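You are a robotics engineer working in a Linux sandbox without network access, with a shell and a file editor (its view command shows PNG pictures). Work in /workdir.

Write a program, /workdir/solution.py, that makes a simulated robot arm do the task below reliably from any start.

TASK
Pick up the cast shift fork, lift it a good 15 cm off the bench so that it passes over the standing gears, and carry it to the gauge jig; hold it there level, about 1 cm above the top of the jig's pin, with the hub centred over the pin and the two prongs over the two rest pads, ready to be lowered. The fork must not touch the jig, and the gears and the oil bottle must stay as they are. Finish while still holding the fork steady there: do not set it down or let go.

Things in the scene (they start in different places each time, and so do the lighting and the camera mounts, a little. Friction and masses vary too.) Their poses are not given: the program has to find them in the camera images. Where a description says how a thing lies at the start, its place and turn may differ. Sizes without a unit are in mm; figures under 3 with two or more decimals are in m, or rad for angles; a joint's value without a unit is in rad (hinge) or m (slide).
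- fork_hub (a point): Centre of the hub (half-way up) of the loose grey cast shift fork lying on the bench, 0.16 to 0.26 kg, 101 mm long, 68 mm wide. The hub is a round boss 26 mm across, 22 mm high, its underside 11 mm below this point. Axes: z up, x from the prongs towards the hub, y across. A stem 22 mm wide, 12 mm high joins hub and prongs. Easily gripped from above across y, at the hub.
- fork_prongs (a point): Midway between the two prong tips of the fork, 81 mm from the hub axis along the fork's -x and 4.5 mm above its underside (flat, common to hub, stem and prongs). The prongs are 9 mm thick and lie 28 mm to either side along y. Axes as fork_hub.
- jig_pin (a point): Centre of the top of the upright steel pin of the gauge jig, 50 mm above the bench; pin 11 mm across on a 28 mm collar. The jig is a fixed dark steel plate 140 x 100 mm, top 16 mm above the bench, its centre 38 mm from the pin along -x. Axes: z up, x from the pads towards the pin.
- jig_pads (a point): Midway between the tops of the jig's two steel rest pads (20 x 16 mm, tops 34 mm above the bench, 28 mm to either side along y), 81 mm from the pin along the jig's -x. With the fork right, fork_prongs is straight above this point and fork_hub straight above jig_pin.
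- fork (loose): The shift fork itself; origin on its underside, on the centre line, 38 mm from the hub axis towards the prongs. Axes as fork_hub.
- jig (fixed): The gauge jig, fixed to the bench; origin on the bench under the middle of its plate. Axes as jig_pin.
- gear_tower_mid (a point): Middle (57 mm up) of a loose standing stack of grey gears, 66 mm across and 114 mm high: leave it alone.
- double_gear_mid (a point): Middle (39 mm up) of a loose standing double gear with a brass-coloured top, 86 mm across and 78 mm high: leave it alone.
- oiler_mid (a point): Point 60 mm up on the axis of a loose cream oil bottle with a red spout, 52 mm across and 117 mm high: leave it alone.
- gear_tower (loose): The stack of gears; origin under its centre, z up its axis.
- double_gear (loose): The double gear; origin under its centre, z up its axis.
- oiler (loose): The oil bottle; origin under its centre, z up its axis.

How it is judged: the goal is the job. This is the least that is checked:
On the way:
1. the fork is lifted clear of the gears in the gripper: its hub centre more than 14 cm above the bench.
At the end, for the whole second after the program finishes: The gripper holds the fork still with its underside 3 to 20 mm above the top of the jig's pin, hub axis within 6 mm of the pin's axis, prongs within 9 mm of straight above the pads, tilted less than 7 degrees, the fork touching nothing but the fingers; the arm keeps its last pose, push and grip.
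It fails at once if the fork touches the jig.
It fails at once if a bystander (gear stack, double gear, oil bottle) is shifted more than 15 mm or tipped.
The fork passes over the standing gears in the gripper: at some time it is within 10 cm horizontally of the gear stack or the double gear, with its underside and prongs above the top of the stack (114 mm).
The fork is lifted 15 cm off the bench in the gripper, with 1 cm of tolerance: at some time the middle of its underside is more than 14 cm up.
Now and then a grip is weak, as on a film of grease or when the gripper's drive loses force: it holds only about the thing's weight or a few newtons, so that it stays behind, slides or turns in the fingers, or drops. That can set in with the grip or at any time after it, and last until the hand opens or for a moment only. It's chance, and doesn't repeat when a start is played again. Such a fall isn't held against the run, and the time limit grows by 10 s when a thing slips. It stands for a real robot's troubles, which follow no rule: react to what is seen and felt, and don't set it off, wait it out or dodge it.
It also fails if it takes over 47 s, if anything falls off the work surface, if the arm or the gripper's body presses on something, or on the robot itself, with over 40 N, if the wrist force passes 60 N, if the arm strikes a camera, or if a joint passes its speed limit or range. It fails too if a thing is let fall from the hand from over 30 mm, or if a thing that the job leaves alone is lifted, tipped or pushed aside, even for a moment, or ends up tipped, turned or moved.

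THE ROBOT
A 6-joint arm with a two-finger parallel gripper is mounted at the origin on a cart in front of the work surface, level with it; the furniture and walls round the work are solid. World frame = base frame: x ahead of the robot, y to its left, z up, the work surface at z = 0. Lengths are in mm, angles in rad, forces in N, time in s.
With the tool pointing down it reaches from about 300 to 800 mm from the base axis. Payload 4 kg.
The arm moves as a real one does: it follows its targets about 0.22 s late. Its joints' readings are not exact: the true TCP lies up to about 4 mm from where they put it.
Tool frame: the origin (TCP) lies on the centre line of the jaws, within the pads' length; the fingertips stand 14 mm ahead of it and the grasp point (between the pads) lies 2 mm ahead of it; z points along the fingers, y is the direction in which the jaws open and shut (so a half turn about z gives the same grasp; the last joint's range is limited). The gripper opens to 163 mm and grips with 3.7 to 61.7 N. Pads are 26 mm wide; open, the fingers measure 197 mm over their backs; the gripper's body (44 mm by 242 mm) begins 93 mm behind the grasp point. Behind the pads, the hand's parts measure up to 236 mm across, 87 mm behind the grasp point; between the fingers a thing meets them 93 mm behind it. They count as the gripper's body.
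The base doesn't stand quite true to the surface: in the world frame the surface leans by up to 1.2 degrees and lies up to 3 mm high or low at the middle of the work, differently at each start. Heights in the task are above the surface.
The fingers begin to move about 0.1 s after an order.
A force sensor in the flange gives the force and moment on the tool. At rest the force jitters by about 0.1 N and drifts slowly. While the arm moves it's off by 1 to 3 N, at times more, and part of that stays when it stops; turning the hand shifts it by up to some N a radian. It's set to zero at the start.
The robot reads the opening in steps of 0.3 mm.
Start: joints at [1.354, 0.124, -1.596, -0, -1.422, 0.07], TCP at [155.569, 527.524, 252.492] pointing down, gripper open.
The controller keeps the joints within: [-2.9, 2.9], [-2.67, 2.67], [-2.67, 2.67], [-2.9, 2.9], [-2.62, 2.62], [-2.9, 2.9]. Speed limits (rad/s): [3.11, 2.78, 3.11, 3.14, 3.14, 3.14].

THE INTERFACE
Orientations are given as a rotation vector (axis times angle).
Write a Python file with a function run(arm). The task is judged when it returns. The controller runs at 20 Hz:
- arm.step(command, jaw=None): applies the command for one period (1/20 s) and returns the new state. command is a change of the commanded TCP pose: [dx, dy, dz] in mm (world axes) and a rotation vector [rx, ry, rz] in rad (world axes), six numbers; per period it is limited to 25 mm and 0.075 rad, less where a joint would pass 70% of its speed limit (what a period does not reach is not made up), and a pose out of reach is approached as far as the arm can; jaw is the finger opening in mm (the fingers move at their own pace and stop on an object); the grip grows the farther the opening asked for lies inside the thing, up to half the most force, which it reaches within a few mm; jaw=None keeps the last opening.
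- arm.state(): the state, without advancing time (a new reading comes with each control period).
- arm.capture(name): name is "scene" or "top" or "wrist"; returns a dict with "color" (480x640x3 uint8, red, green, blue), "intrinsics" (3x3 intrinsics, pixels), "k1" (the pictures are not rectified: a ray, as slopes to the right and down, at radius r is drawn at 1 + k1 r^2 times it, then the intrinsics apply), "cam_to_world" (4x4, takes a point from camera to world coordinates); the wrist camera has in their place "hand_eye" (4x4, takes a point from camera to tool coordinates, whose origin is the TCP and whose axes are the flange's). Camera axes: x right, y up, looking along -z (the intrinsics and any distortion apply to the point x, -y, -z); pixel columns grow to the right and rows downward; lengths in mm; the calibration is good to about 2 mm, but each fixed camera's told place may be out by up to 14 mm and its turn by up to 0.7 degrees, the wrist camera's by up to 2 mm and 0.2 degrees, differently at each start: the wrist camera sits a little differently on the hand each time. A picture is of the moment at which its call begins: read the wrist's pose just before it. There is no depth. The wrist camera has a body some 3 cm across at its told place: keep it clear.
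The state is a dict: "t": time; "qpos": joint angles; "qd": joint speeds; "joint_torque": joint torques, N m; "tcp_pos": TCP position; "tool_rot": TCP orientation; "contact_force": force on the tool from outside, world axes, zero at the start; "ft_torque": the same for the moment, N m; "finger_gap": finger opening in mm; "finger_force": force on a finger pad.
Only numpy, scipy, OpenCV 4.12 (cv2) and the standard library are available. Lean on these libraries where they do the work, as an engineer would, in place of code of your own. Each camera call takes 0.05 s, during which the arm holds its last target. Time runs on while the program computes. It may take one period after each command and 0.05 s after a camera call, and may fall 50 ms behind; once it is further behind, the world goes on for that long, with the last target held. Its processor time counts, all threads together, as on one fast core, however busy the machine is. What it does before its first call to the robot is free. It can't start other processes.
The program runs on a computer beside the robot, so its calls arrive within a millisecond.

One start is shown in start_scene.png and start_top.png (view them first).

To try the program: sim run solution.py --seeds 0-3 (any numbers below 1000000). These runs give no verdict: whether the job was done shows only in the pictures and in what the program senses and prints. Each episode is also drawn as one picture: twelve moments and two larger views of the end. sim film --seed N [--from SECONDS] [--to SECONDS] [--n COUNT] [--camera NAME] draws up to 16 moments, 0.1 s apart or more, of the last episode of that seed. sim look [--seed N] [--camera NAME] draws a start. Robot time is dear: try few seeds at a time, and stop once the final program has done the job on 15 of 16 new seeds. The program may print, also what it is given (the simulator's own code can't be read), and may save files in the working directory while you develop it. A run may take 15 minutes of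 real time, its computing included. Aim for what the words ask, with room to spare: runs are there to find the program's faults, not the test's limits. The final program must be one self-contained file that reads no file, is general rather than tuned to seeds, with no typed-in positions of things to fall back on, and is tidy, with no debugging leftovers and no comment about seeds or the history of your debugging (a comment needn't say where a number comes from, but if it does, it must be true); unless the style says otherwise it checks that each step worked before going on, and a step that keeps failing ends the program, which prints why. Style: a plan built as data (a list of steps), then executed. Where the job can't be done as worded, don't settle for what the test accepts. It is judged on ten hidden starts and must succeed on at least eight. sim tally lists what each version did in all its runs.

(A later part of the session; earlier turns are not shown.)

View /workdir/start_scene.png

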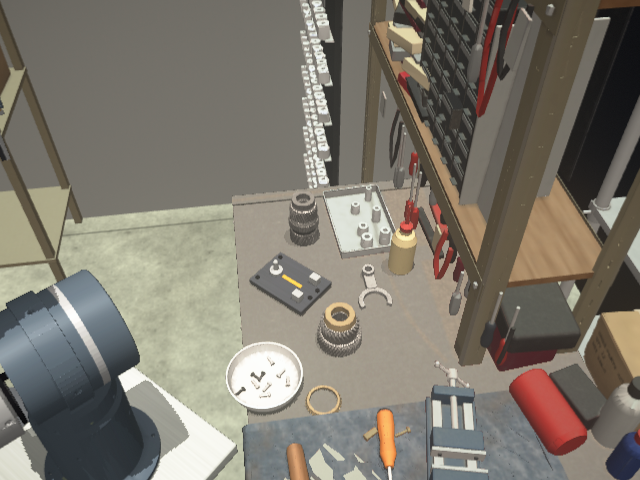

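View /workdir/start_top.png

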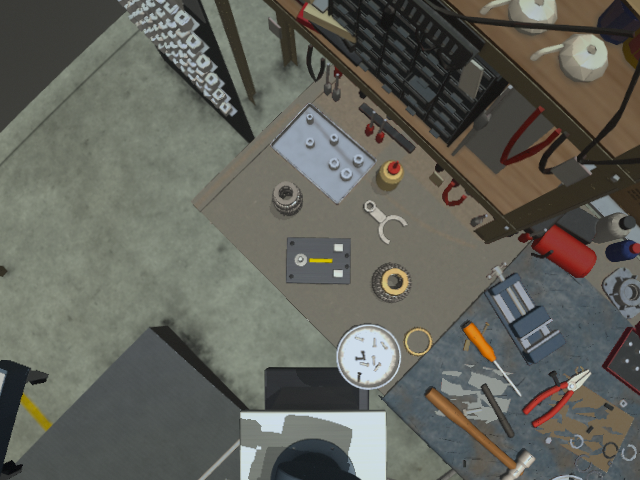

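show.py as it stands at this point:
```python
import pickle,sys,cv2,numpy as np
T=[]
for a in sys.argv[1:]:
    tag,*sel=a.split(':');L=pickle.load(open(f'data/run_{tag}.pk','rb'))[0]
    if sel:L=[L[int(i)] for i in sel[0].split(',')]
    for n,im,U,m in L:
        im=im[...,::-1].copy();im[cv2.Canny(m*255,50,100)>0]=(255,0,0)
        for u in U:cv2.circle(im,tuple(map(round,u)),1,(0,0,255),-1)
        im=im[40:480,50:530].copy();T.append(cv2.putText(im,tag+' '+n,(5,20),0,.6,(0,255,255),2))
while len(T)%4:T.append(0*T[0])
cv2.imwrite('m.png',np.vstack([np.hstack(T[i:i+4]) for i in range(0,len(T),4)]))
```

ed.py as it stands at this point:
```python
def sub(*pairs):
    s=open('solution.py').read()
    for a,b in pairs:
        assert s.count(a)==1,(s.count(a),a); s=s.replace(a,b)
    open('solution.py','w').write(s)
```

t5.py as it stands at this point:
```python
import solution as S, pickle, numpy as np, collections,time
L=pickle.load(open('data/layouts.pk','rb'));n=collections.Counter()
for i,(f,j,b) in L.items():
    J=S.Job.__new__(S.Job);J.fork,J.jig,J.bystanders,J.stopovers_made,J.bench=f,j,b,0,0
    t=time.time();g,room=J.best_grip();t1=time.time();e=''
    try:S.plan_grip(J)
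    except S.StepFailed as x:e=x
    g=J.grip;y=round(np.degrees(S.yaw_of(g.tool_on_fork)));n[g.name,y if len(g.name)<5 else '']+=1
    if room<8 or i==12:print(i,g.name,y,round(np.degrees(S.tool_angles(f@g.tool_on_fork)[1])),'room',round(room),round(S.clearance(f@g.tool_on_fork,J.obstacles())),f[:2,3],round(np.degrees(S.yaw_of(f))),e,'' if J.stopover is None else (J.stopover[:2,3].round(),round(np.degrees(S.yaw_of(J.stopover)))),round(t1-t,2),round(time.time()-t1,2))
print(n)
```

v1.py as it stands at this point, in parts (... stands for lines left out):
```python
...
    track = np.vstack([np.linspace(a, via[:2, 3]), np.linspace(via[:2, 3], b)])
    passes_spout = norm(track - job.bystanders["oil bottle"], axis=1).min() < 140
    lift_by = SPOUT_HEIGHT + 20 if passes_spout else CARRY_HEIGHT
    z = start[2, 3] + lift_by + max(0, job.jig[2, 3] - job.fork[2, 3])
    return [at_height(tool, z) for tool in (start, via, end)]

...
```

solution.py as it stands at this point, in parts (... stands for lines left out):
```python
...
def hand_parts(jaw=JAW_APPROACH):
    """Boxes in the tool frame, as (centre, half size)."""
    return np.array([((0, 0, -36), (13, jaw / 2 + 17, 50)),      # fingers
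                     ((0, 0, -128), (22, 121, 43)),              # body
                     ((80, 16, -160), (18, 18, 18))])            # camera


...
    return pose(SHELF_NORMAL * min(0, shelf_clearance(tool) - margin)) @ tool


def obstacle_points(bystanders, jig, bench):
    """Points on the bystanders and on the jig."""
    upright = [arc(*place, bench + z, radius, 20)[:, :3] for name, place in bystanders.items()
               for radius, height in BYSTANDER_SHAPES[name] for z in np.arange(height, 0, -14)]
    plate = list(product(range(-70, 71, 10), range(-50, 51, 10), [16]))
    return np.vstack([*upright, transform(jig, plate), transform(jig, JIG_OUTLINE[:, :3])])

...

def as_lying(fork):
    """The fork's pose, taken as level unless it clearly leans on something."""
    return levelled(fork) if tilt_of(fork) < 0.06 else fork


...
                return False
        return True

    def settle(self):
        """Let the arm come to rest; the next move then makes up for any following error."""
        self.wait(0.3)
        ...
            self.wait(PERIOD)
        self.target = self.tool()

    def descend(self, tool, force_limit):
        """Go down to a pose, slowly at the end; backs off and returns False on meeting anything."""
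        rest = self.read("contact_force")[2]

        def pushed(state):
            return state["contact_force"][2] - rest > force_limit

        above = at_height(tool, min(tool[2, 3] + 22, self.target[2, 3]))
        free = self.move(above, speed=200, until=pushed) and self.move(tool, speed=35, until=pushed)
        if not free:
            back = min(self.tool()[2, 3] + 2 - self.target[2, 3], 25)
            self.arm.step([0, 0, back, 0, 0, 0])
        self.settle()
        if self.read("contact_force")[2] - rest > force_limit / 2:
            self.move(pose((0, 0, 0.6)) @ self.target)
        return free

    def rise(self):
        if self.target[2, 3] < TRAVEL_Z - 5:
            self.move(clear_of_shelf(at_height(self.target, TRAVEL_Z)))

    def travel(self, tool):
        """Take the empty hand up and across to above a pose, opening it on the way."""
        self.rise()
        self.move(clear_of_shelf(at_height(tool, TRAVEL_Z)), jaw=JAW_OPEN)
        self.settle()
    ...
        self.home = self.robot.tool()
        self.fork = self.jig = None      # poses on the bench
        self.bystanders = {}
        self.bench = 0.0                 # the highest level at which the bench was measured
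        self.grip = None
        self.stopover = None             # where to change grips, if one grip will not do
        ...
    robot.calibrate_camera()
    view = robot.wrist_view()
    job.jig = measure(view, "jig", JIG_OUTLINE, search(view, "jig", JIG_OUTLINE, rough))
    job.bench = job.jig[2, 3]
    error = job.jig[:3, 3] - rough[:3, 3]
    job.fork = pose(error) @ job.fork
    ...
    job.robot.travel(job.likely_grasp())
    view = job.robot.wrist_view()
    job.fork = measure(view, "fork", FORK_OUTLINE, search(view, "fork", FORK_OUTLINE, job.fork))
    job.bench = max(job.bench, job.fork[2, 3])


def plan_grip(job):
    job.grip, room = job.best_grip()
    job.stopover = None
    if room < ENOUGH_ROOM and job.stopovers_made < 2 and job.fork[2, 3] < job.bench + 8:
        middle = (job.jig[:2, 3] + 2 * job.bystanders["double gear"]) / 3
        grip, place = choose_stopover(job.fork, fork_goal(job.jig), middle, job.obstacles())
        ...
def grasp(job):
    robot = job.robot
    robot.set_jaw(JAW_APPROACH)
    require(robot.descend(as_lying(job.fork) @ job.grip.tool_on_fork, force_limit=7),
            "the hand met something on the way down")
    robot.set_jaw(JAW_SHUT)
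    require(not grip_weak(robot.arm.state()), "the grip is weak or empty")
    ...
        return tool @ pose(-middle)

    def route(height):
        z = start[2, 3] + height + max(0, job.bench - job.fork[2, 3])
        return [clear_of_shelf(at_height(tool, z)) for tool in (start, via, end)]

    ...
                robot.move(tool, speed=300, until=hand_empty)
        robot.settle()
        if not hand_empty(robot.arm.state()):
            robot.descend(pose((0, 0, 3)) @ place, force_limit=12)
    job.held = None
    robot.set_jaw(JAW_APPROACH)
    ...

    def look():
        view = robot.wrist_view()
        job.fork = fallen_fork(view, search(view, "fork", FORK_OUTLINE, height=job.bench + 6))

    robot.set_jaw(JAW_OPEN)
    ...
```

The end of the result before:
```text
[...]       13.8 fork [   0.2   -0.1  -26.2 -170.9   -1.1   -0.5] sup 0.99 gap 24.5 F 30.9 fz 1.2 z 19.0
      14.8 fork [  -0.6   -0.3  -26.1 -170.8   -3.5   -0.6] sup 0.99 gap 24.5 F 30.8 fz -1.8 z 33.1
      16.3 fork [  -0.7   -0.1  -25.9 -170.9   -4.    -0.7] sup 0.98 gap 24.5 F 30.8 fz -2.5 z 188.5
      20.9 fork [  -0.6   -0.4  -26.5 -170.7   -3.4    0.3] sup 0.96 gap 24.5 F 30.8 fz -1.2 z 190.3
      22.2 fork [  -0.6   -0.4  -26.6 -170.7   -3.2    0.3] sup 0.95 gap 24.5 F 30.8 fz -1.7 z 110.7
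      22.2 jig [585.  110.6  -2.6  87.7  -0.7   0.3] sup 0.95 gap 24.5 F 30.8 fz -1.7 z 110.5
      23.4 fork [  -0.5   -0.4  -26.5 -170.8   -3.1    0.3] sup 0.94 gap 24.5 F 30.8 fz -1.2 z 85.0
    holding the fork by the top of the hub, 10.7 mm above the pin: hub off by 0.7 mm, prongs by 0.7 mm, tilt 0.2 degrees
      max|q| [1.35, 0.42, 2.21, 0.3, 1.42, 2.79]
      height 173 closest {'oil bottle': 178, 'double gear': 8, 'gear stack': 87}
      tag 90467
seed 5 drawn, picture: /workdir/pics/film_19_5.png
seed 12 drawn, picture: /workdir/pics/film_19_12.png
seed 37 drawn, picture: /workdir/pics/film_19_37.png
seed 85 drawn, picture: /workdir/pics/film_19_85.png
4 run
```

```bash
cd /workdir; python3 -c "
import pickle,numpy as np,solution as S,cv2
np.set_printoptions(precision=1,suppress=True)
L,St,C=pickle.load(open(f'data/run_95216.pk','rb'))
for s in St:
    if 21.2<s['t']<22.5:print(round(s['t'],2),s['tcp_pos'],s['contact_force'],round(s['finger_gap'],1),round(s['finger_force'],1))
g=[g for g in S.GRIPS if g.name=='stem'][13:];f=S.pose((539.8,-228.1,-3.8),np.radians(-22.1))
for q in g:print(np.degrees(S.tool_angles(f@q.tool_on_fork)),(f@q.tool_on_fork)[:3,3])
L=pickle.load(open('data/layouts.pk','rb'))
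for i in (37,85,93,103):
  f,j,b=L[i];o=S.obstacle_points(b,j,0);print(i,f[:2,3],b)
  for g in sorted(S.GRIPS,key=lambda g:-S.clearance(f@g.tool_on_fork,o))[:5]:
    t=f@g.tool_on_fork;print('  ',g.name,np.degrees(S.tool_angles(t)),np.r_[S.shelf_clearance(t),list(S.part_gaps(t,o))])
I=[cv2.resize(cv2.imread(f'looks/top_{i}.png')[130:330,300:520],None,fx=2.2,fy=2.2) for i in (37,85,93,103)]
cv2.imwrite('m2.png',np.hstack(I))
"; python3 show.py 95216:3,5,8,9
```

View /workdir/m2.png

View /workdir/m.png

```text
21.21 [ 511.  -216.1   27.7] [0.6 2.  0.6] 38.0 0.0
21.26 [ 510.9 -216.    25.9] [0.7 2.1 0.7] 38.0 0.0
21.31 [ 510.9 -216.    24.2] [0.6 2.4 0.7] 38.0 0.0
21.36 [ 510.8 -216.    22.6] [0.7 2.7 0.8] 38.0 0.0
21.41 [ 510.8 -216.    21.1] [0.7 2.9 0.5] 38.0 0.0
21.46 [ 510.8 -216.    19.9] [1.1 2.  0.5] 38.0 0.0
21.51 [ 510.8 -216.    18.8] [1.3 2.  0.1] 38.0 0.0
21.56 [ 510.9 -216.    18. ] [-2.7  3.1  7.7] 38.0 4.1
21.61 [ 511.  -216.1   17.7] [-11.3   9.2  27.8] 38.0 14.0
21.66 [ 511.  -216.1   17.6] [-12.8  10.4  29.9] 38.0 14.9
21.71 [ 511.  -216.1   17.6] [-12.7  10.6  29.7] 38.0 14.9
21.76 [ 511.  -216.1   17.6] [-12.5  10.2  29. ] 38.0 14.5
21.81 [ 511.  -216.1   17.6] [-11.4   9.8  24.5] 38.0 12.3
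21.86 [ 511.  -216.1   17.7] [-10.3   9.   20.3] 38.0 10.1
21.91 [ 511.  -216.1   17.7] [-9.9  8.9 18. ] 38.0 9.1
21.96 [ 511.  -216.1   17.8] [-8.8  8.5 17.2] 38.0 8.6
22.01 [ 511.  -216.1   17.8] [-8.3  8.2 16.5] 38.0 8.3
22.06 [ 511.  -216.1   17.8] [-7.8  8.3 15.5] 38.0 7.8
22.11 [ 511.  -216.1   17.8] [-7.2  7.9 14.4] 38.0 7.2
22.16 [ 511.  -216.1   17.8] [-6.6  7.7 13.3] 38.0 6.7
22.21 [ 511.  -216.1   17.9] [-6.1  7.2 12.5] 38.0 6.2
22.26 [ 511.  -216.1   17.9] [-5.5  7.  11.3] 38.0 5.7
22.31 [ 511.  -216.1   17.9] [-5.1  6.9 10.4] 38.0 5.2
22.36 [ 510.9 -216.1   17.9] [-4.3  6.6  9.3] 38.0 4.7
22.41 [ 510.9 -216.1   18. ] [-3.9  6.5  8.3] 38.0 4.2
22.46 [ 510.9 -216.1   18. ] [-3.   5.9  7.4] 38.0 3.7
[  3.2 -30.   -0. ] [ 510.2 -216.1   17.3]
[  3.2 -25.   -0. ] [ 511.2 -216.5   16.9]
[  3.2 -20.   -0. ] [ 512.2 -216.9   16.3]
[  3.2 -15.   -0. ] [ 513.3 -217.3   15.6]
[  3.2 -10.   -0. ] [ 514.4 -217.8   14.7]
[ 3.1 -5.  -0. ] [ 515.5 -218.2   13.8]
[ 3.1  0.  -0. ] [ 515.7 -218.3   12.7]
[ 3.1  5.  -0. ] [ 515.9 -218.4   13.8]
[ 3.1 10.  -0. ] [ 516.  -218.4   14.7]
[ 3.1 15.  -0. ] [ 516.2 -218.5   15.6]
[ 3.1 20.  -0. ] [ 516.3 -218.5   16.3]
[ 3.1 25.  -0. ] [ 516.3 -218.6   16.9]
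[ 3.1 30.  -0. ] [ 516.4 -218.6   17.3]
37 [ 529.  -246.5] {'oil bottle': array([565. , -78.5]), 'double gear': array([467.5, -63.5]), 'gear stack': array([ 598. , -171.5])}
   top of the hub [-134.2    0.    -0. ] [ 2.9 31.1 -2.  62.3]
   top of the hub [-137.2    0.    -0. ] [ 8.4 30.8 -2.  64.2]
   top of the hub [-140.2    0.    -0. ] [14.1 30.7 -2.  66.1]
   top of the hub [-149.2    0.    -0. ] [32.1 31.8 -2.  72.9]
   top of the hub [-161.2    0.    -0. ] [36.2 32.9 -2.  83. ]
85 [ 511.  -297.5] {'oil bottle': array([ 604., -197.]), 'double gear': array([413.5, -60.5]), 'gear stack': array([ 481. , -180.5])}
   top of the hub [-150.4    0.    -0. ] [ 0.6 68.  -5.  55. ]
   top of the hub [-156.4    0.    -0. ] [12.8 64.4 -5.  55. ]
   top of the hub [-165.4    0.    -0. ] [13.3 59.4 -5.  55.1]
   top of the hub [-168.4    0.    -0. ] [ 8.7 57.9 -5.  55.5]
   top of the hub [-174.4    0.    -0. ] [-3.4 55.2 -5.  57.4]
93 [ 626.5 -191. ] {'oil bottle': array([ 605.5, -126.5]), 'double gear': array([ 442., -134.]), 'gear stack': array([512.5, -57.5])}
   top of the hub [-156.5    0.    -0. ] [ 0.3 16.8  7.8  2.3]
   top of the hub [-153.5    0.    -0. ] [ 6.5 18.6  9.6 -0.7]
   top of the hub [-150.5    0.    -0. ] [ 6.9 20.4 11.4 -2.8]
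   top of the hub [-147.5    0.    -0. ] [ 6.9 22.  13.  -4.7]
   top of the hub [-159.5    0.     0. ] [-5.7 15.   5.7  5.5]
103 [ 518.5 -267.5] {'oil bottle': array([ 596.5, -215. ]), 'double gear': array([485.5, -84.5]), 'gear stack': array([464.5,  28. ])}
   top of the hub [-178.5    0.    -0. ] [ -0.8  31.    0.5 107.5]
   top of the hub [-175.5    0.    -0. ] [  4.8  30.4  -3.8 104.9]
   top of the hub [-169.5    0.    -0. ] [16.5 30.  -5.  99.6]
   top of the hub [-172.5    0.    -0. ] [ 10.6  30.1  -5.  102.3]
   top of the hub [-166.5    0.     0. ] [22.6 30.2 -5.2 96.9]
```

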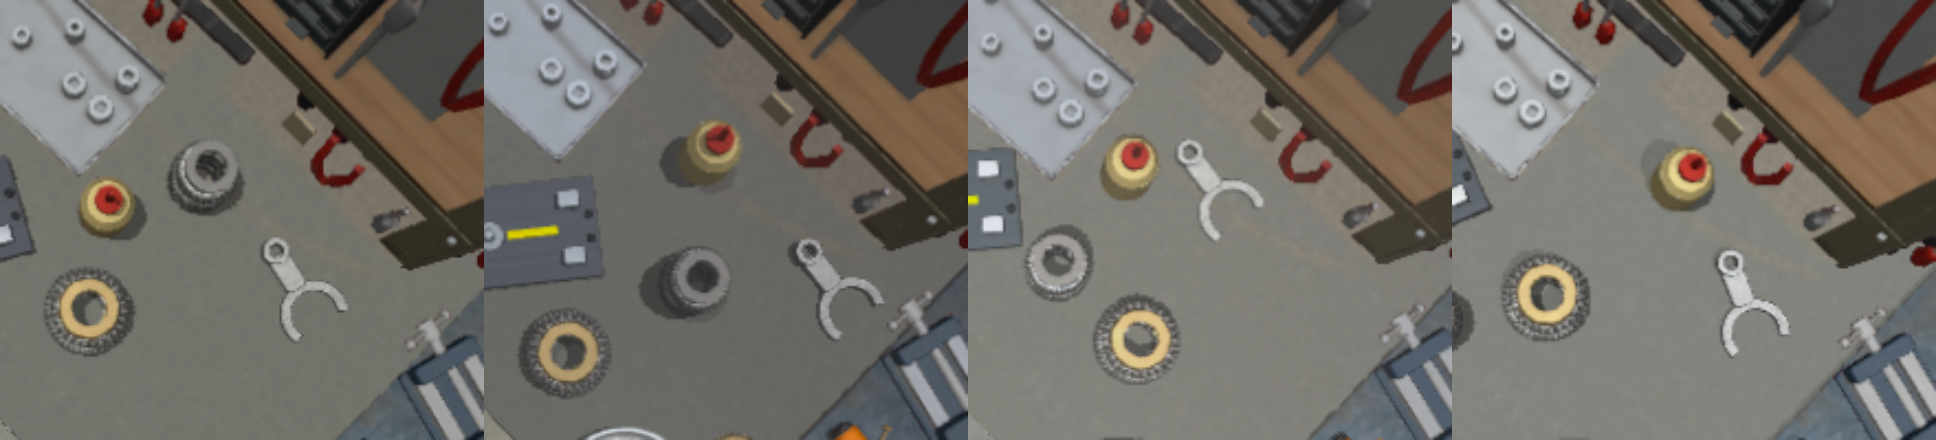

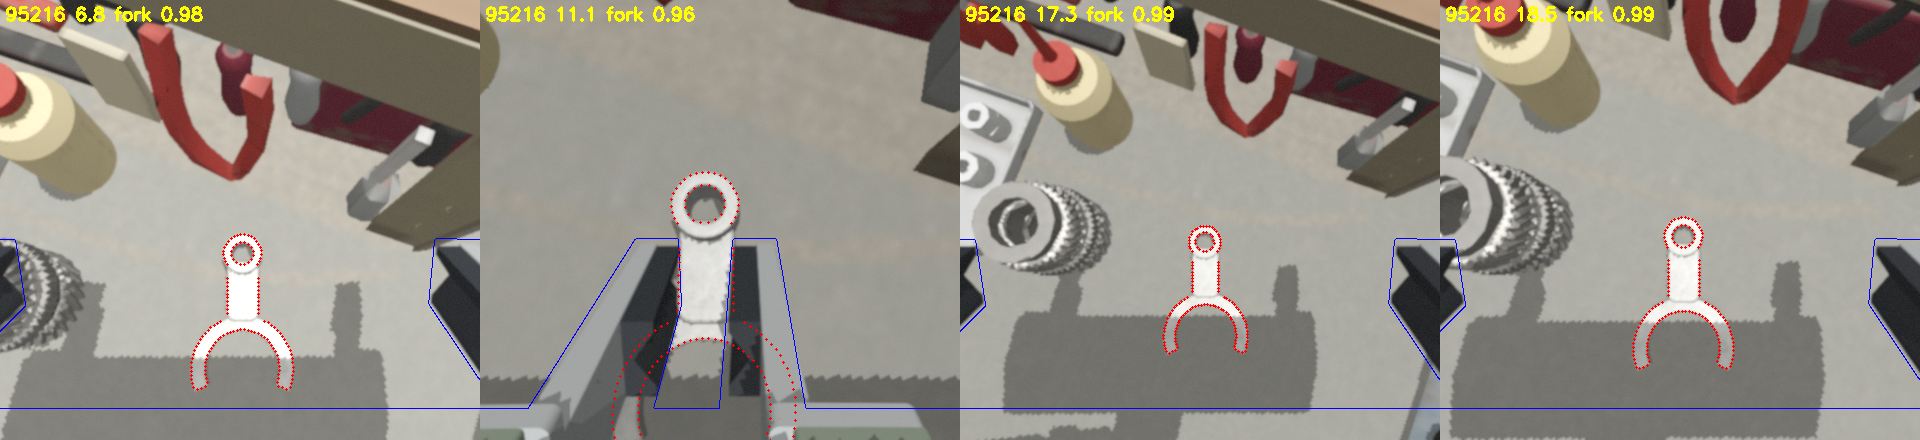

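```bash
cd /workdir; python3 - <<'E'
from ed import sub
s=open('solution.py').read()
def between(a,b): return s[s.index(a):s.index(b)]
sub(
("                     ((0, 0, -128), (22, 121, 43)),              # body\n","                     ((0, 0, -88), (22, jaw / 2 + 37, 3)),       # their slides\n                     ((0, 0, -131), (22, 121, 40)),              # body\n"),
(between("def obstacle_points","    plate = list"),'''def bench_level(bench, place):
    """Height of the bench at a place, from the points at which it was measured."""
    bench = np.array(bench)
    return np.average(bench[:, 2], weights=1 / (norm(bench[:, :2] - place, axis=1) + 1))


def obstacle_points(bystanders, jig, bench):
    """Points on the bystanders and on the jig."""
    upright = [arc(*place, bench_level(bench, place) + z, radius, 20)[:, :3]
               for name, place in bystanders.items()
               for radius, height in BYSTANDER_SHAPES[name] for z in np.arange(height, 0, -14)]
'''),
("self.bench = 0.0                 # the highest level at which the bench was measured","self.bench = [np.zeros(3)]       # points on its surface"),
("job.bench = job.jig[2, 3]","job.bench = [job.jig[:3, 3]]"),
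("job.bench = max(job.bench, job.fork[2, 3])","job.bench.append(transform(job.fork, FORK_MIDDLE))"),
("job.fork[2, 3] < job.bench + 8","fork_clearance(job.fork, job.obstacles()) > 7"),
("max(0, job.bench - job.fork[2, 3])","max(0, job.jig[2, 3] - job.fork[2, 3])"),
("height=job.bench + 6","height=job.jig[2, 3] + 8"),
("    return levelled(fork) if tilt_of(fork) < 0.06 else fork","    level = levelled(fork @ pose(FORK_MIDDLE)) @ pose(-FORK_MIDDLE)\n    return level if tilt_of(fork) < 0.06 else fork"),
(between("    def descend","    def rise"),'''    def descend(self, tool, force_limit):
        """Go down to a pose, slowly at the end, and stop just clear of anything met on the way.

        Returns how far above the pose something was met, or 0.
        """
        rest = self.read("contact_force")[2]

        def pushed(state):
            return state["contact_force"][2] - rest > force_limit

        above = at_height(tool, min(tool[2, 3] + 20, self.target[2, 3]))
        self.move(above, speed=200, until=pushed)
        if not pushed(self.arm.state()) and self.move(tool, speed=30, until=pushed):
            self.settle(until=pushed)
        if not pushed(self.arm.state()):
            return 0.0
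        met = self.tool()[2, 3]
        self.arm.step([0, 0, min(met + 4 - self.target[2, 3], 25), 0, 0, 0])
        self.settle()
        self.move(at_height(tool, met + 1.2))
        self.settle()
        return max(met - tool[2, 3], 0.0)

'''),
(between("    def settle","    def descend"),'''    def settle(self, until=None):
        """Let the arm come to rest; the next move then makes up for any following error."""
        for tick in range(26):
            state = self.arm.step(np.zeros(6))
            if until and until(state):
                return
            if tick >= 5 and np.abs(state["qd"]).max() < 0.008:
                break
        self.target = self.tool()

'''),
("force_limit=7),\n","force_limit=5) < 4,\n"),("force_limit=12","force_limit=10"),
("""    if room < ENOUGH_ROOM and job.stopovers_made < 2 and fork_clearance(job.fork, job.obstacles()) > 7:""",
"""    lies_free = fork_clearance(job.fork, job.obstacles()) > 3
    if room < ENOUGH_ROOM and job.stopovers_made < 2 and lies_free:"""),
)
E
sed -i 's/f,j,b,0,0/f,j,b,0,[np.zeros(3)]/' t5.py; python3 t5.py; cat solution.py dbg_tail.py > dbg.py; sim run dbg.py --seeds 12 | cut -c1-150
cat > drop_tail.py <<'E'

_step=Rec.step;DROP={'on':0,'done':False}
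def step(s,c,jaw=None):
    st=s.a.state();f=s.C[0][2]['cam_to_world'][2,3]*1000%100000 if s.C else 0
    if st['finger_force']>25 and st['tcp_pos'][2]>170:DROP['on']+=1
    if not DROP['done'] and DROP['on']>{97870:22,97433:42,91766:72}.get(int(f),30):
        jaw=27;DROP['done']=st['t'];print('  TEST RELEASE',st['t'],st['tcp_pos'])
    elif DROP['done'] and .4<st['t']-DROP['done']<.46: jaw=0
    return _step(s,c,jaw)
Rec.step=step
E
cat dbg.py drop_tail.py > drop.py; sim run drop.py --seeds 20,23,3 | cut -c1-150
```

```text
12 stem 0 -30 room 2 2 [ 557.5 -267.5] -25  (array([ 538., -227.]), -25) 0.07 0.13
37 top of the hub 72 0 room -8 -8 [ 529.  -246.5] 35 the hand has no room for any grip  0.07 0.23
75 top of the hub -165 0 room 7 7 [524.5 -57.5] -120   0.06 0.07
85 top of the hub 72 0 room -22 -22 [ 511.  -297.5] 40 the hand has no room for any grip  0.06 0.17
93 top of the hub 78 0 room -27 -27 [ 626.5 -191. ] 35 the hand has no room for any grip  0.07 0.14
103 top of the hub 117 0 room -15 -15 [ 518.5 -267.5] 20 the hand has no room for any grip  0.07 0.13
Counter({('stem', 180): 61, ('top of the hub', ''): 40, ('stem', 0): 19})
seed 12: ran (33.57 s, 1.02 s of it while the program computed)
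  peaks (forces smoothed over 0.04 s; joint_speed as a share of its limit): {'wrist_N': 17.71, 'joint_speed': 0.47}
  printed:
      3.5 tips [-0.3 -0.1 -1.1 -0.  -0.   0. ] sup 1.00 gap 163.1 F 0.0 fz 0.2 z 220.9
      3.6 jig [569.5  72.7  -3.7  82.7   0.2  -0.1] sup 1.00 gap 163.1 F 0.0 fz 0.3 z 220.9
      5.6 fork [ 559.9 -270.5   -1.7  -22.7    0.2   -0.1] sup 0.98 gap 163.1 F 0.0 fz -0.5 z 219.9
      grip stem 0 -30 room pick/shelf/jig 4 29 44 [ 540.  -230.1   -1.7  -22.7    0.     0. ]
      6.9 fork [ 559.6 -270.7   -1.9  -22.7    0.3   -0.5] sup 0.98 gap 163.1 F 0.0 fz 0.5 z 160.7
      11.9 fork [ 16.8   0.  -34.3   0.3  30.2  -0.2] sup 0.96 gap 20.9 F 30.9 fz 3.6 z 20.9
      12.9 fork [ 17.2   0.  -34.   -0.2  29.3  -0.3] sup 0.98 gap 20.9 F 30.8 fz -2.8 z 33.3
      18.3 fork [ 540.3 -229.3   -3.2  -22.7    0.4   -0.1] sup 0.99 gap 163.1 F 0.0 fz 0.1 z 219.9
      grip stem 0 -25 room pick/shelf/jig 18 62 44 
      19.5 fork [ 540.  -229.4   -3.1  -22.7    0.7   -0.4] sup 0.99 gap 163.1 F 0.0 fz 0.4 z 158.6
      24.6 fork [ 19.2   0.2 -32.3   0.2  25.5  -0.1] sup 0.90 gap 21.2 F 30.8 fz 0.8 z 19.4
      25.6 fork [ 19.3   0.2 -32.    0.4  25.3   0.3] sup 0.90 gap 21.2 F 30.8 fz -2.7 z 33.6
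      27.2 fork [ 19.3   0.2 -31.4   0.1  25.7   0.3] sup 0.90 gap 21.2 F 30.8 fz -2.8 z 184.5
      29.6 fork [ 19.7   0.2 -31.   -0.1  24.5   0.4] sup 0.98 gap 21.2 F 30.8 fz -2.6 z 185.4
      30.9 fork [ 20.    0.4 -31.2   0.9  23.8   1. ] sup 0.88 gap 21.2 F 30.8 fz -2.2 z 102.9
      31.0 jig [569.2  71.6  -2.6  82.6   0.3  -0.1] sup 1.00 gap 21.2 F 30.8 fz -2.4 z 102.7
      32.2 fork [ 20.1   0.3 -31.1   1.   23.8   0.9] sup 0.84 gap 21.2 F 30.8 fz -1.4 z 78.1
    holding the fork by the stem, 10.4 mm above the pin: hub off by 0.4 mm, prongs by 0.3 mm, tilt 0.2 degrees
      max|q| [1.35, 0.31, 2.29, 0.47, 1.42, 1.69]
      height 170 closest {'oil bottle': 113, 'double gear': 181, 'gear stack': 15}
      tag 95216
seed 12 drawn, picture: /workdir/pics/film_20_12.png
1 run
seed 20: stopped at 47.00 s: out of time (47.0 s, 4.63 s of it while the program computed)
  peaks (forces smoothed over 0.04 s; joint_speed as a share of its limit): {'wrist_N': 2.44, 'joint_speed': 0.48}
  printed:
    Traceback (most recent call last):
      File "/workdir/drop.py", line 943, in run
        execute(PLAN,job)
        ~~~~~~~^^^^^^^^^^
      File "/workdir/drop.py", line 905, in execute
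        action(job)
        ~~~~~~^^^^^
      File "/workdir/drop.py", line 933, in approach
        print('  grip',g.name,round(np.degrees(yaw_of(g.tool_on_fork))),round(np.degrees(tool_angles(t)[1])),'room pick/shelf/jig',round(clearance(t,o
                                                                                                                                                      
      File "/workdir/drop.py", line 685, in approach
        robot.travel(goal)
        ~~~~~~~~~~~~^^^^^^
      File "/workdir/drop.py", line 567, in travel
        self.move(clear_of_shelf(at_height(tool, TRAVEL_Z)), jaw=JAW_OPEN)
        ~~~~~~~~~^^^^^^^^^^^^^^^^^^^^^^^^^^^^^^^^^^^^^^^^^^^^^^^^^^^^^^^^^
      File "/workdir/drop.py", line 521, in move
        state = self.arm.step(np.r_[tool[:3, 3] - self.target[:3, 3], turn], jaw)
      File "/workdir/drop.py", line 960, in step
        return _step(s,c,jaw)
      File "/workdir/drop.py", line 938, in step
        def step(s,*a): r=s.a.step(*a);s.S.append(r);return r
                          ~~~~~~~~^^^^
    Over: ended
    
    During handling of the above exception, another exception occurred:
    
    Traceback (most recent call last):
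      File "/workdir/drop.py", line 951, in run
        pickle.dump((LOG,arm.S,arm.C),open(f'data/run_{tag}.pk','wb'))
        ~~~~~~~~~~~^^^^^^^^^^^^^^^^^^^^^^^^^^^^^^^^^^^^^^^^^^^^^^^^^^^
    OSError: [Errno 27] File too large
      4.2 tips [-1.1  0.2 -0.7 -0.1  0.   0. ] sup 1.00 gap 163.1 F 0.0 fz 0.2 z 220.4
      4.2 jig [ 463.1 -256.7   -1.2   95.9    0.1   -0.4] sup 0.96 gap 163.1 F 0.0 fz 0.1 z 220.4
      6.4 fork [ 528.2  112.2   -4.1 -156.    -0.3    0.3] sup 1.00 gap 163.1 F 0.0 fz 0.5 z 220.0
      grip stem 180 0 room pick/shelf/jig 40 193 25 
      7.9 fork [ 528.2  111.5   -4.5 -155.8    0.1    1.3] sup 0.95 gap 163.1 F 0.0 fz 0.3 z 92.4
      11.5 fork [-25.4  -0.4 -15.2 179.9   0.2   1.3] sup 0.89 gap 21.4 F 30.8 fz 1.8 z 11.6
      12.5 fork [-25.4  -0.5 -15.1 180.    0.1   0.3] sup 0.87 gap 21.4 F 30.7 fz -2.0 z 25.6
      14.0 fork [-25.5  -0.5 -14.9 180.   -0.1   0.6] sup 0.84 gap 21.4 F 30.7 fz -2.4 z 179.7
      TEST RELEASE 14.7417 [505.4  49.4 183. ]
    14.9 s: carry failed: the grip gave way
      17.9 fork [459.9 -56.6   7.1 106.5  -6.4   3.2] sup 0.88 gap 163.1 F 0.0 fz -0.1 z 229.7
      17.9 tips [461.  -58.   24.9 106.7 -10.8   1.5] sup 0.95 gap 163.1 F 0.0 fz -0.1 z 229.7
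      24.3 fork [459.8 -57.7  -3.1 106.9   3.5   0.2] sup 0.80 gap 163.1 F 0.0 fz -0.5 z 219.9
      24.3 fork [459.9 -57.8  -3.3 107.    4.1   0.1] sup 0.82 gap 163.1 F 0.0 fz -0.5 z 219.9
      24.3 fork [461.  -57.7  28.1 106.4 -19.   -1.8] sup 0.86 gap 163.1 F 0.0 fz -0.5 z 219.9
      24.4 fork [460.2 -58.   -3.7 106.9   5.2  -0.6] sup 0.83 gap 163.1 F 0.0 fz -0.5 z 219.9
      24.4 fork [460.8 -57.7  -3.3 106.5   4.7  -2.4] sup 0.84 gap 163.1 F 0.0 fz -0.5 z 219.9
      24.4 fork [459.3 -57.9  -3.4 107.2   4.    1.7] sup 0.79 gap 163.1 F 0.0 fz -0.5 z 219.9
      24.4 fork [459.9 -57.8  -3.  106.9   3.9  -0. ] sup 0.81 gap 163.1 F 0.0 fz -0.5 z 219.9
      24.5 fork [461.1 -57.8  29.8 106.4 -19.7  -1.9] sup 0.86 gap 163.1 F 0.0 fz -0.6 z 219.9
      24.5 fork [460.2 -58.   -3.5 106.9   5.2  -0.4] sup 0.82 gap 163.1 F 0.0 fz -0.6 z 219.9
      24.5 fork [461.1 -57.6  28.1 106.3 -18.9  -2.3] sup 0.85 gap 163.1 F 0.0 fz -0.4 z 219.9
      24.5 fork [460.7 -57.7  27.1 106.6 -18.4  -1.1] sup 0.91 gap 163.1 F 0.0 fz -0.4 z 219.9
      24.6 tips [460.1 -58.   23.2 106.9  -8.9  -0.3] sup 0.97 gap 163.1 F 0.0 fz -0.4 z 219.9
    24.6 s: find_fork_again failed: the fork lies upside down
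      26.9 fork [460.1 -57.8  -3.4 106.9   4.4  -0.4] sup 0.84 gap 163.1 F 0.0 fz -0.5 z 219.9
      26.9 fork [460.3 -57.8  -3.5 106.8   4.9  -0.8] sup 0.84 gap 163.1 F 0.0 fz -0.5 z 219.9
      27.0 fork [460.7 -57.7  27.3 106.6 -18.5  -1.2] sup 0.89 gap 163.1 F 0.0 fz -0.1 z 219.9
      27.0 fork [460.5 -58.   -3.7 106.7   5.6  -1.3] sup 0.83 gap 163.1 F 0.0 fz -0.1 z 219.9
      27.0 fork [461.  -57.8  -3.6 106.5   5.4  -2.7] sup 0.84 gap 163.1 F 0.0 fz -0.1 z 219.9
      27.0 fork [459.1 -58.2  -3.6 107.4   4.8   2.6] sup 0.82 gap 163.1 F 0.0 fz -0.4 z 219.9
      27.0 fork [460.2 -57.8  -3.3 106.8   4.7  -0.7] sup 0.84 gap 163.1 F 0.0 fz -0.4 z 219.9
      27.1 fork [460.7 -57.9  29.4 106.6 -19.6  -0.5] sup 0.88 gap 163.1 F 0.0 fz -0.2 z 219.9
      27.1 fork [460.5 -58.   -3.5 106.7   5.6  -1.2] sup 0.82 gap 163.1 F 0.0 fz -0.2 z 219.9
      27.1 fork [460.9 -57.6  27.7 106.4 -18.9  -1.3] sup 0.87 gap 163.1 F 0.0 fz -0.2 z 219.9
      27.1 fork [460.3 -57.6  25.8 106.8 -17.6  -0.4] sup 0.89 gap 163.1 F 0.0 fz -0.5 z 219.9
      27.1 tips [460.1 -58.   23.5 106.9  -9.    0.2] sup 0.96 gap 163.1 F 0.0 fz -0.5 z 219.9
      33.6 fork [459.9 -57.8  -3.1 107.    4.3   0.1] sup 0.84 gap 163.1 F 0.0 fz -0.2 z 219.9
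      33.6 fork [460.  -57.9  -3.2 107.    4.5  -0.1] sup 0.85 gap 163.1 F 0.0 fz -0.2 z 219.9
      33.6 fork [460.5 -57.5  25.4 106.7 -17.6  -0.8] sup 0.90 gap 163.1 F 0.0 fz -0.2 z 219.9
      33.7 fork [460.3 -58.   -3.6 106.9   5.5  -0.7] sup 0.85 gap 163.1 F 0.0 fz 0.1 z 219.9
      33.7 fork [460.8 -57.8  -3.4 106.6   5.3  -2.4] sup 0.83 gap 163.1 F 0.0 fz 0.1 z 219.9
      33.7 fork [459.2 -57.9  -3.3 107.4   4.1   2.1] sup 0.85 gap 163.1 F 0.0 fz 0.1 z 219.9
      33.7 fork [460.  -57.8  -3.  107.    4.3  -0.1] sup 0.84 gap 163.1 F 0.0 fz 0.2 z 219.9
      33.7 fork [460.6 -57.9  28.5 106.6 -19.   -0.4] sup 0.89 gap 163.1 F 0.0 fz 0.2 z 219.9
      33.8 fork [460.3 -58.   -3.4 106.9   5.2  -0.8] sup 0.84 gap 163.1 F 0.0 fz 0.1 z 219.8
      33.8 fork [460.9 -57.8  -3.1 106.6   5.3  -2.6] sup 0.82 gap 163.1 F 0.0 fz 0.1 z 219.8
      33.9 fork [460.2 -57.5  24.2 106.6 -16.9   1.4] sup 0.90 gap 163.1 F 0.0 fz 0.1 z 219.8
      33.9 tips [460.2 -58.   23.4 106.9  -9.1   0.4] sup 0.96 gap 163.1 F 0.0 fz 0.1 z 219.8
    33.9 s: find_fork_again failed: the fork lies upside down
      36.2 fork [460.1 -57.4  -2.1 106.8   2.6  -0.5] sup 0.82 gap 163.1 F 0.0 fz 0.1 z 219.8
      36.2 fork [460.2 -57.5  -2.3 106.8   3.1  -0.7] sup 0.82 gap 163.1 F 0.0 fz 0.1 z 219.8
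      36.2 fork [460.9 -57.6  27.5 106.4 -18.5  -1.9] sup 0.90 gap 163.1 F 0.0 fz -0.0 z 219.8
      36.2 fork [460.6 -57.7  -2.7 106.7   4.   -1.7] sup 0.81 gap 163.1 F 0.0 fz -0.0 z 219.8
      36.2 fork [461.2 -57.5  -2.4 106.4   4.   -3.5] sup 0.77 gap 163.1 F 0.0 fz -0.0 z 219.8
      36.3 fork [459.3 -57.7  -2.4 107.2   3.    1.7] sup 0.79 gap 163.1 F 0.0 fz 0.0 z 219.8
      36.3 fork [460.2 -57.5  -2.  106.8   3.   -0.7] sup 0.81 gap 163.1 F 0.0 fz 0.0 z 219.8
      36.4 fork [461.  -57.7  29.  106.5 -19.1  -2.1] sup 0.87 gap 163.1 F 0.0 fz 0.0 z 219.8
      36.4 fork [460.6 -57.7  -2.6 106.7   4.2  -1.8] sup 0.79 gap 163.1 F 0.0 fz 0.0 z 219.8
      36.4 fork [461.1 -57.6  28.1 106.4 -18.7  -2.5] sup 0.88 gap 163.1 F 0.0 fz 0.0 z 219.8
      36.4 fork [460.7 -57.6  26.7 106.5 -18.1  -1.2] sup 0.93 gap 163.1 F 0.0 fz 0.1 z 219.8
      36.4 tips [460.2 -58.2  24.3 106.9  -9.2  -0.7] sup 0.93 gap 163.1 F 0.0 fz 0.1 z 219.8
      grip top of the hub -90 -1 room pick/shelf/jig 3 87 31 
      39.3 fork [463.8 -56.7  22.3 103.2 -17.5   3.7] sup 0.67 gap 163.1 F 0.0 fz 1.2 z 133.2
    42.9 s: grasp failed: the grip is weak or empty
      45.8 fork [458.2 -57.3   1.1 106.7  -4.3   5.2] sup 0.84 gap 163.1 F 0.0 fz 0.8 z 219.7
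      45.8 fork [458.3 -57.2   2.3 106.6  -5.2   5.6] sup 0.84 gap 163.1 F 0.0 fz 0.8 z 219.7
      45.8 fork [459.2 -56.9   7.1 105.9  -8.5   6.2] sup 0.80 gap 163.1 F 0.0 fz 0.8 z 219.7
      45.9 fork [457.5 -57.6  -1.4 107.2  -2.1   5.4] sup 0.84 gap 163.1 F 0.0 fz 0.7 z 219.7
      45.9 fork [458.5 -57.1   2.8 106.4  -5.5   5.3] sup 0.84 gap 163.1 F 0.0 fz 0.7 z 219.7
      45.9 fork [458.3 -57.1   4.  106.4  -6.8   6.7] sup 0.84 gap 163.1 F 0.0 fz 0.8 z 219.7
      45.9 fork [459.  -57.    6.  106.1  -7.6   5.9] sup 0.84 gap 163.1 F 0.0 fz 0.8 z 219.7
      45.9 fork [459.9 -56.8  10.4 105.6 -10.1   6.1] sup 0.82 gap 163.1 F 0.0 fz 0.8 z 219.7
      46.0 fork [457.9 -57.5  -0.5 107.   -2.6   5. ] sup 0.84 gap 163.1 F 0.0 fz 0.6 z 219.7
      46.0 fork [459.6 -56.8   7.1 106.   -7.6   4.4] sup 0.85 gap 163.1 F 0.0 fz 0.6 z 219.7
      46.0 fork [458.8 -57.    6.1 106.1  -7.9   6.6] sup 0.82 gap 163.1 F 0.0 fz 0.7 z 219.7
      46.0 tips [461.  -58.4  23.6 106.5 -10.6   1.8] sup 0.88 gap 163.1 F 0.0 fz 0.7 z 219.7
      grip top of the hub 99 -3 room pick/shelf/jig 5 102 23 
      tag 97870
seed 23: ran (34.63 s, 2.43 s of it while the program computed)
  peaks (forces smoothed over 0.04 s; joint_speed as a share of its limit): {'wrist_N': 3.0, 'joint_speed': 0.35}
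  printed:
      4.1 tips [-1.6  0.5 -1.5  0.1 -0.  -0. ] sup 1.00 gap 163.1 F 0.0 fz 0.5 z 220.9
      4.1 jig [ 451.9 -195.8   -0.3   80.     1.3   -0. ] sup 1.00 gap 163.1 F 0.0 fz 0.4 z 220.9
      6.3 fork [ 571.6  141.3   -0.9 -147.1   -0.4    0.2] sup 0.99 gap 163.1 F 0.0 fz -0.1 z 220.0
      grip stem 180 0 room pick/shelf/jig 139 184 38 
      7.8 fork [ 571.5  141.    -0.3 -146.9   -1.3    0.8] sup 1.00 gap 163.1 F 0.0 fz 0.3 z 95.7
      11.4 fork [ -25.7   -0.9  -15.  -179.4   -1.1    2.2] sup 0.89 gap 21.4 F 17.7 fz 1.8 z 14.6
    11.5 s: lift_off failed: the grip gave way
      15.9 fork [ 571.2  140.9    0.6 -146.9   -1.8    0.3] sup 0.99 gap 163.1 F 0.0 fz -0.1 z 220.5
      15.9 tips [ 573.6  142.1   27.4 -147.1  -11.   -13.7] sup 0.93 gap 163.1 F 0.0 fz -0.1 z 220.5
      grip stem 180 0 room pick/shelf/jig 139 184 38 
      17.4 fork [ 571.2  140.5   -0.4 -146.7   -1.3    1.2] sup 1.00 gap 163.1 F 0.0 fz 0.3 z 96.9
      21.0 fork [ -25.7   -0.9  -14.9 -179.5   -1.     2.4] sup 0.90 gap 21.4 F 30.8 fz 1.7 z 14.5
      22.0 fork [ -25.8   -1.   -14.6 -179.3   -1.8    2.3] sup 0.90 gap 21.4 F 30.7 fz -2.5 z 28.5
      23.5 fork [ -26.1   -0.3  -14.9 -179.7   -2.1    0.6] sup 0.82 gap 21.4 F 30.7 fz -2.3 z 179.5
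      TEST RELEASE 25.175 [475.9 -93.6 182.7]
    25.3 s: carry failed: the grip gave way
      28.3 fork [ 543.5 -119.3    8.2   63.3    6.5   22.1] sup 0.94 gap 163.1 F 0.0 fz -0.5 z 234.6
      28.3 tips [ 546.3 -127.1   45.4   59.1    2.4   28.2] sup 0.66 gap 163.1 F 0.0 fz -0.5 z 234.6
    28.4 s: plan_grip failed: the hand has no room for any grip
      30.7 fork [ 543.6 -119.2    8.    63.3    6.4   22.1] sup 0.94 gap 163.1 F 0.0 fz -0.2 z 234.6
      30.7 tips [ 546.3 -127.1   45.2   59.1    2.3   28.3] sup 0.69 gap 163.1 F 0.0 fz -0.2 z 234.6
    30.8 s: plan_grip failed: the hand has no room for any grip
      33.1 fork [ 543.4 -119.3    8.4   63.3    6.6   22.2] sup 0.93 gap 163.1 F 0.0 fz -0.2 z 234.6
      33.1 tips [ 546.3 -127.    45.    59.1    2.4   28.1] sup 0.68 gap 163.1 F 0.0 fz -0.2 z 234.6
    33.2 s: plan_grip failed: the hand has no room for any grip
    giving up: plan_grip failed 3 times
      max|q| [1.35, 0.52, 2.15, 0.06, 1.46, 1.43]
      tag 97433
seed 3: ran (20.2 s, 0.9 s of it while the program computed)
  peaks (forces smoothed over 0.04 s; joint_speed as a share of its limit): {'wrist_N': 3.36, 'joint_speed': 0.43}
  printed:
      3.6 tips [-0.8  0.2 -0.8 -0.   0.   0. ] sup 1.00 gap 163.1 F 0.0 fz -0.9 z 220.9
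      3.7 jig [603.  122.7  -4.8 101.2   0.3  -0. ] sup 0.88 gap 163.1 F 0.0 fz -0.9 z 220.9
      5.9 fork [ 410.1 -250.2   -8.2  178.    -0.1   -0.2] sup 0.91 gap 163.1 F 0.0 fz -0.8 z 219.7
      grip stem 180 0 room pick/shelf/jig 28 33 37 
      7.4 fork [ 409.8 -250.2   -8.8  177.9    0.7   -0.9] sup 0.77 gap 163.1 F 0.0 fz -0.8 z 108.9
      11.1 fork [ -26.1   -0.2  -16.5 -179.9    0.6   -0.6] sup 0.84 gap 21.4 F 30.8 fz 1.2 z 7.7
      12.1 fork [ -26.    -0.5  -16.2 -179.7    0.6    0.1] sup 0.85 gap 21.4 F 30.8 fz -3.4 z 21.8
      13.7 fork [ -25.8   -0.2  -16.  -180.     0.7   -0.8] sup 0.87 gap 21.4 F 30.8 fz -3.7 z 176.9
      16.3 fork [-26.    0.1 -16.4 179.8   0.5  -1.2] sup 0.91 gap 21.4 F 30.8 fz -2.6 z 177.9
      17.6 fork [-26.1   0.3 -16.6 179.7   0.3  -1.5] sup 0.88 gap 21.4 F 30.8 fz -2.8 z 97.9
      17.6 jig [603.4 122.7  -4.5 101.3   0.3  -0. ] sup 0.96 gap 21.4 F 30.8 fz -3.0 z 97.7
      18.8 fork [-26.1   0.1 -16.4 179.8   0.3  -1.1] sup 0.90 gap 21.4 F 30.8 fz -3.0 z 72.3
    holding the fork by the stem, 10.6 mm above the pin: hub off by 0.5 mm, prongs by 0.4 mm, tilt 0.5 degrees
      max|q| [1.35, 0.47, 1.95, 0.01, 1.42, 1.65]
      height 174 closest {'oil bottle': 137, 'double gear': 45, 'gear stack': 12}
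      tag 91766
seed 3 drawn, picture: /workdir/pics/film_23_3.png
seed 20 drawn, picture: /workdir/pics/film_23_20.png
seed 23 drawn, picture: /workdir/pics/film_23_23.png
3 run
```

View /workdir/pics/film_23_20.png

View /workdir/pics/film_23_23.png

```bash
cd /workdir; python3 -c "
import pickle,numpy as np,solution as S,cv2
np.set_printoptions(precision=1,suppress=True)
L=pickle.load(open('data/layouts.pk','rb'))
for i in (37,85):
  f,j,b=L[i];o=S.obstacle_points(b,j,[np.zeros(3)]);print(i,f[:2,3],b)
  for g in sorted(S.GRIPS,key=lambda g:-S.clearance(f@g.tool_on_fork,o))[:8]:
    t=f@g.tool_on_fork;print('  ',g.name,np.degrees(S.tool_angles(t)),np.r_[S.shelf_clearance(t),list(S.part_gaps(t,o))],S.room_for(g,S.fork_goal(j),o))
St=pickle.load(open(f'data/run_97433.pk','rb'))[1]
print([(round(s['t'],2),round(s['finger_force'],1)) for s in St if 11<s['t']<13.5])
"; wc -l solution.py
```

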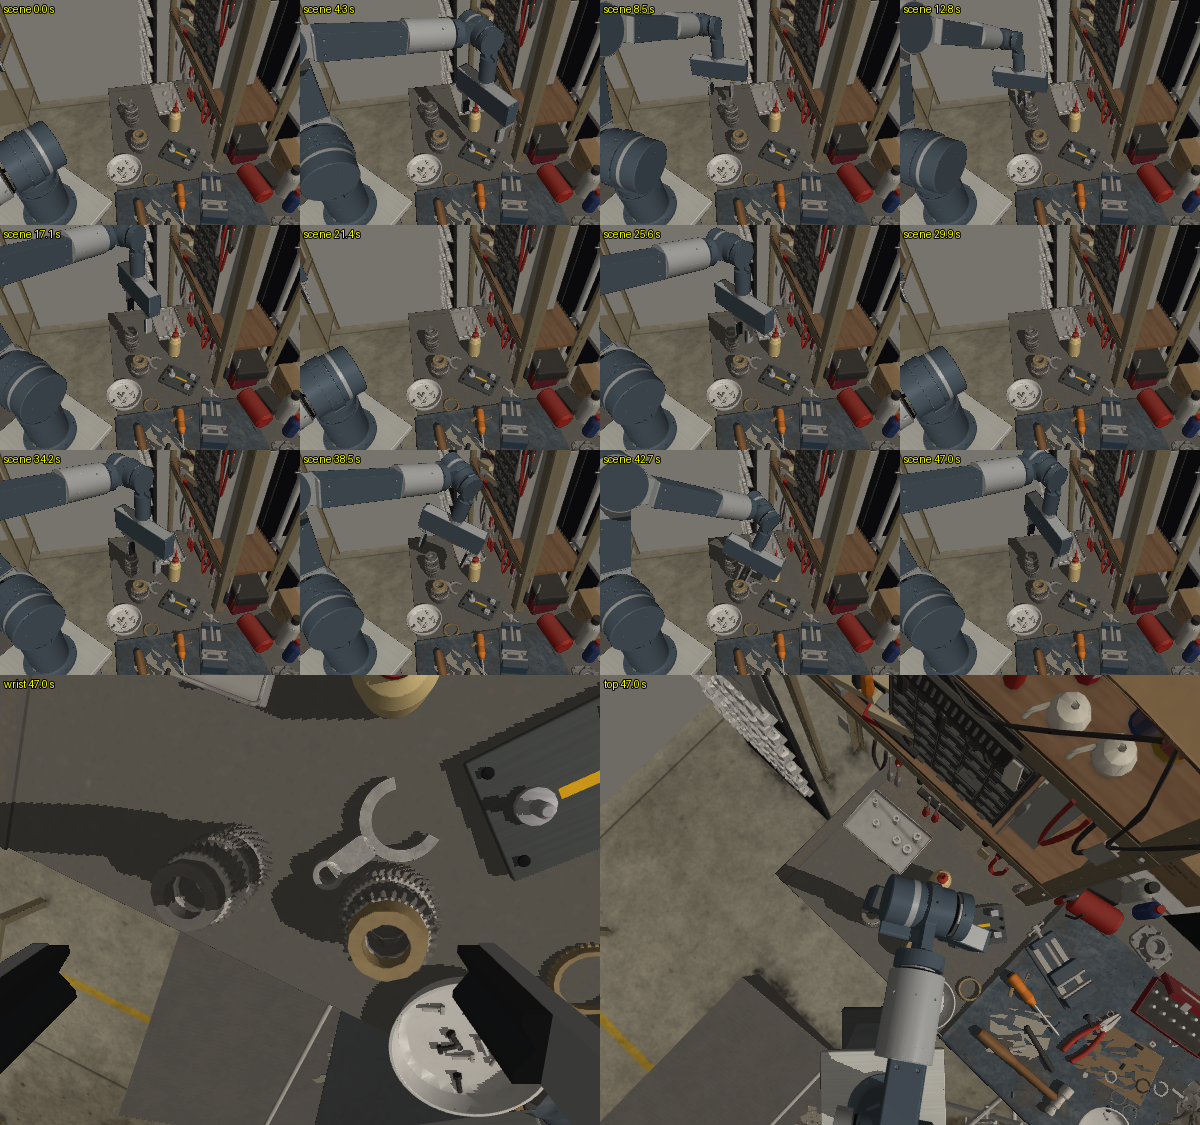

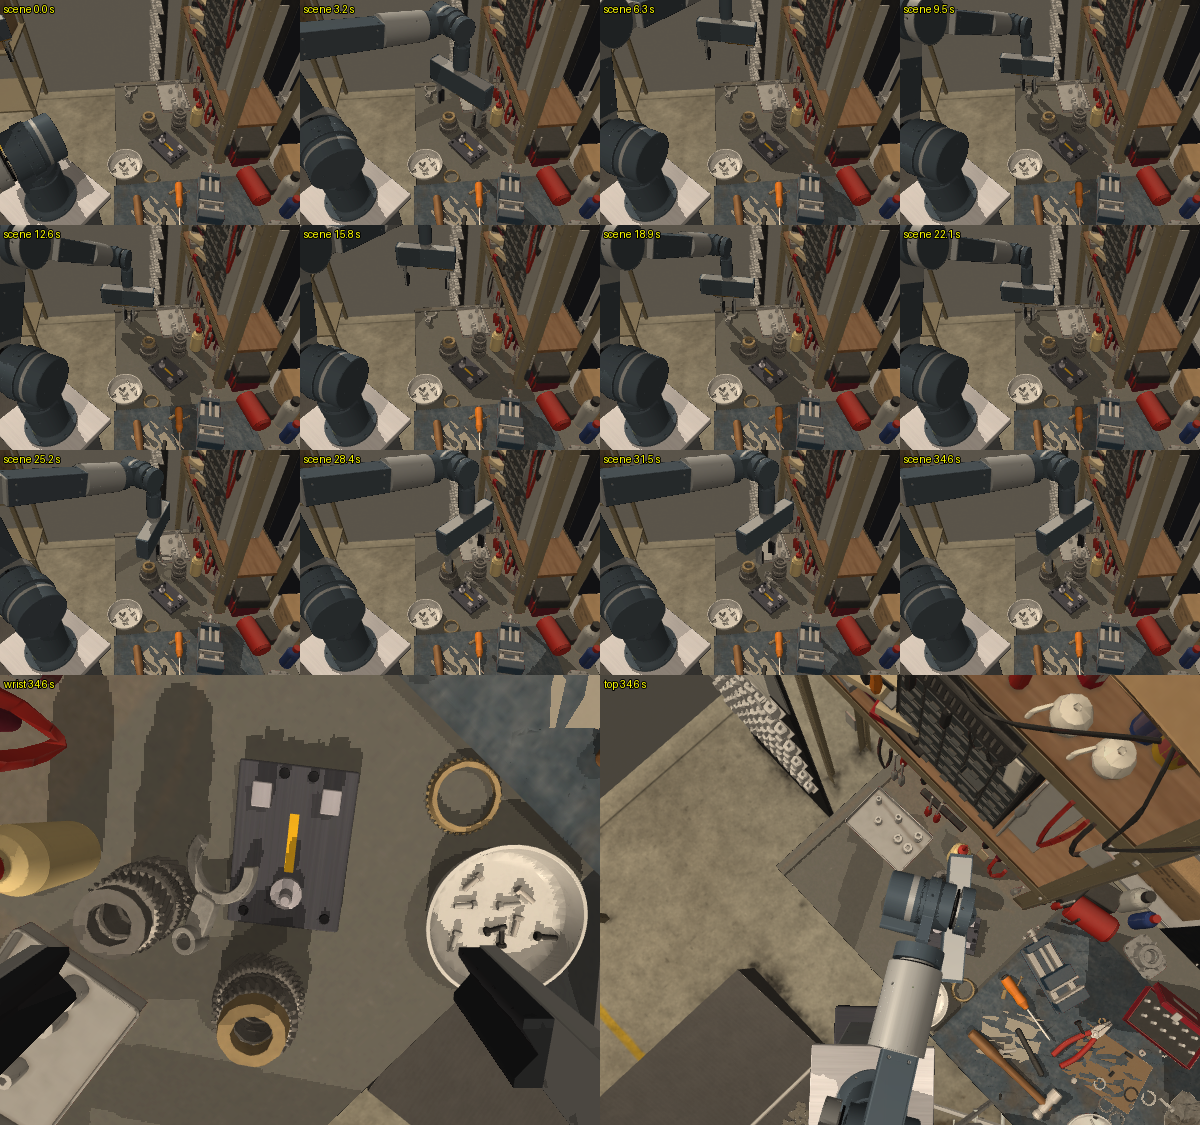

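```text
37 [ 529.  -246.5] {'oil bottle': array([565. , -78.5]), 'double gear': array([467.5, -63.5]), 'gear stack': array([ 598. , -171.5])}
   top of the hub [-137.2    0.    -0. ] [ 8.4 30.8  8.9  4.  64.2] -inf
   top of the hub [-140.2    0.    -0. ] [14.1 30.7  9.   4.  66.1] -inf
   top of the hub [-149.2    0.    -0. ] [32.1 31.8 11.8  4.  72.9] -inf
   top of the hub [-161.2    0.    -0. ] [36.2 32.9 12.9  4.  83. ] -inf
   top of the hub [-164.2    0.    -0. ] [30.  32.7 12.7  4.  85.7] 48.0
   top of the hub [-173.2    0.    -0. ] [12.2 31.2 10.5  4.  93.8] 48.0
   top of the hub [-176.2    0.    -0. ] [ 6.6 30.8 10.1  4.  96.5] 48.0
   top of the hub [-143.2    0.    -0. ] [20.  30.8 10.1  4.  68.3] -inf
85 [ 511.  -297.5] {'oil bottle': array([ 604., -197.]), 'double gear': array([413.5, -60.5]), 'gear stack': array([ 481. , -180.5])}
   top of the hub [-165.4    0.    -0. ] [13.3 59.4 45.7  1.  55.1] -inf
   top of the hub [-168.4    0.    -0. ] [ 8.7 57.9 43.2  1.  55.5] -inf
   top of the hub [-159.4    0.    -0. ] [13.3 62.6 51.1  1.  55. ] -inf
   top of the hub [-162.4    0.    -0. ] [13.3 61.  48.3  1.  55. ] -inf
   top of the hub [-156.4    0.    -0. ] [12.8 64.4 53.9  0.9 55. ] -inf
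   top of the hub [-171.4    0.    -0. ] [ 2.6 56.5 40.8  0.8 56.3] -inf
   top of the hub [-150.4    0.    -0. ] [ 0.6 68.  52.   1.  55. ] -inf
   top of the hub [-153.4    0.    -0. ] [ 6.7 66.2 53.   0.3 55. ] -inf
[(11.01, 0.0), (11.06, 0.0), (11.11, 0.0), (11.16, 0.0), (11.21, 30.8), (11.26, 30.8), (11.31, 30.8), (11.36, 30.8), (11.46, 13.7), (11.51, 13.3), (11.56, 13.3), (11.61, 13.3), (11.66, 13.3), (11.71, 13.3), (11.76, 13.3), (11.81, 13.3), (11.86, 13.3), (11.91, 13.3), (11.96, 13.3), (12.01, 13.3), (12.06, 13.3), (12.11, 13.3), (12.16, 13.3), (12.21, 13.3), (12.26, 13.3), (12.31, 13.3), (12.36, 13.3), (12.41, 13.3), (12.46, 13.3), (12.51, 13.3), (12.56, 13.3), (12.61, 13.3), (12.66, 13.3), (12.71, 13.3), (12.76, 13.3), (12.81, 13.3), (12.86, 13.3), (12.91, 13.3), (12.96, 13.3), (13.01, 13.3), (13.06, 13.3), (13.11, 13.3), (13.16, 13.3), (13.21, 0.0), (13.26, 0.0), (13.31, 0.0), (13.36, 0.0), (13.41, 0.0), (13.46, 0.0)]
918 solution.py
```

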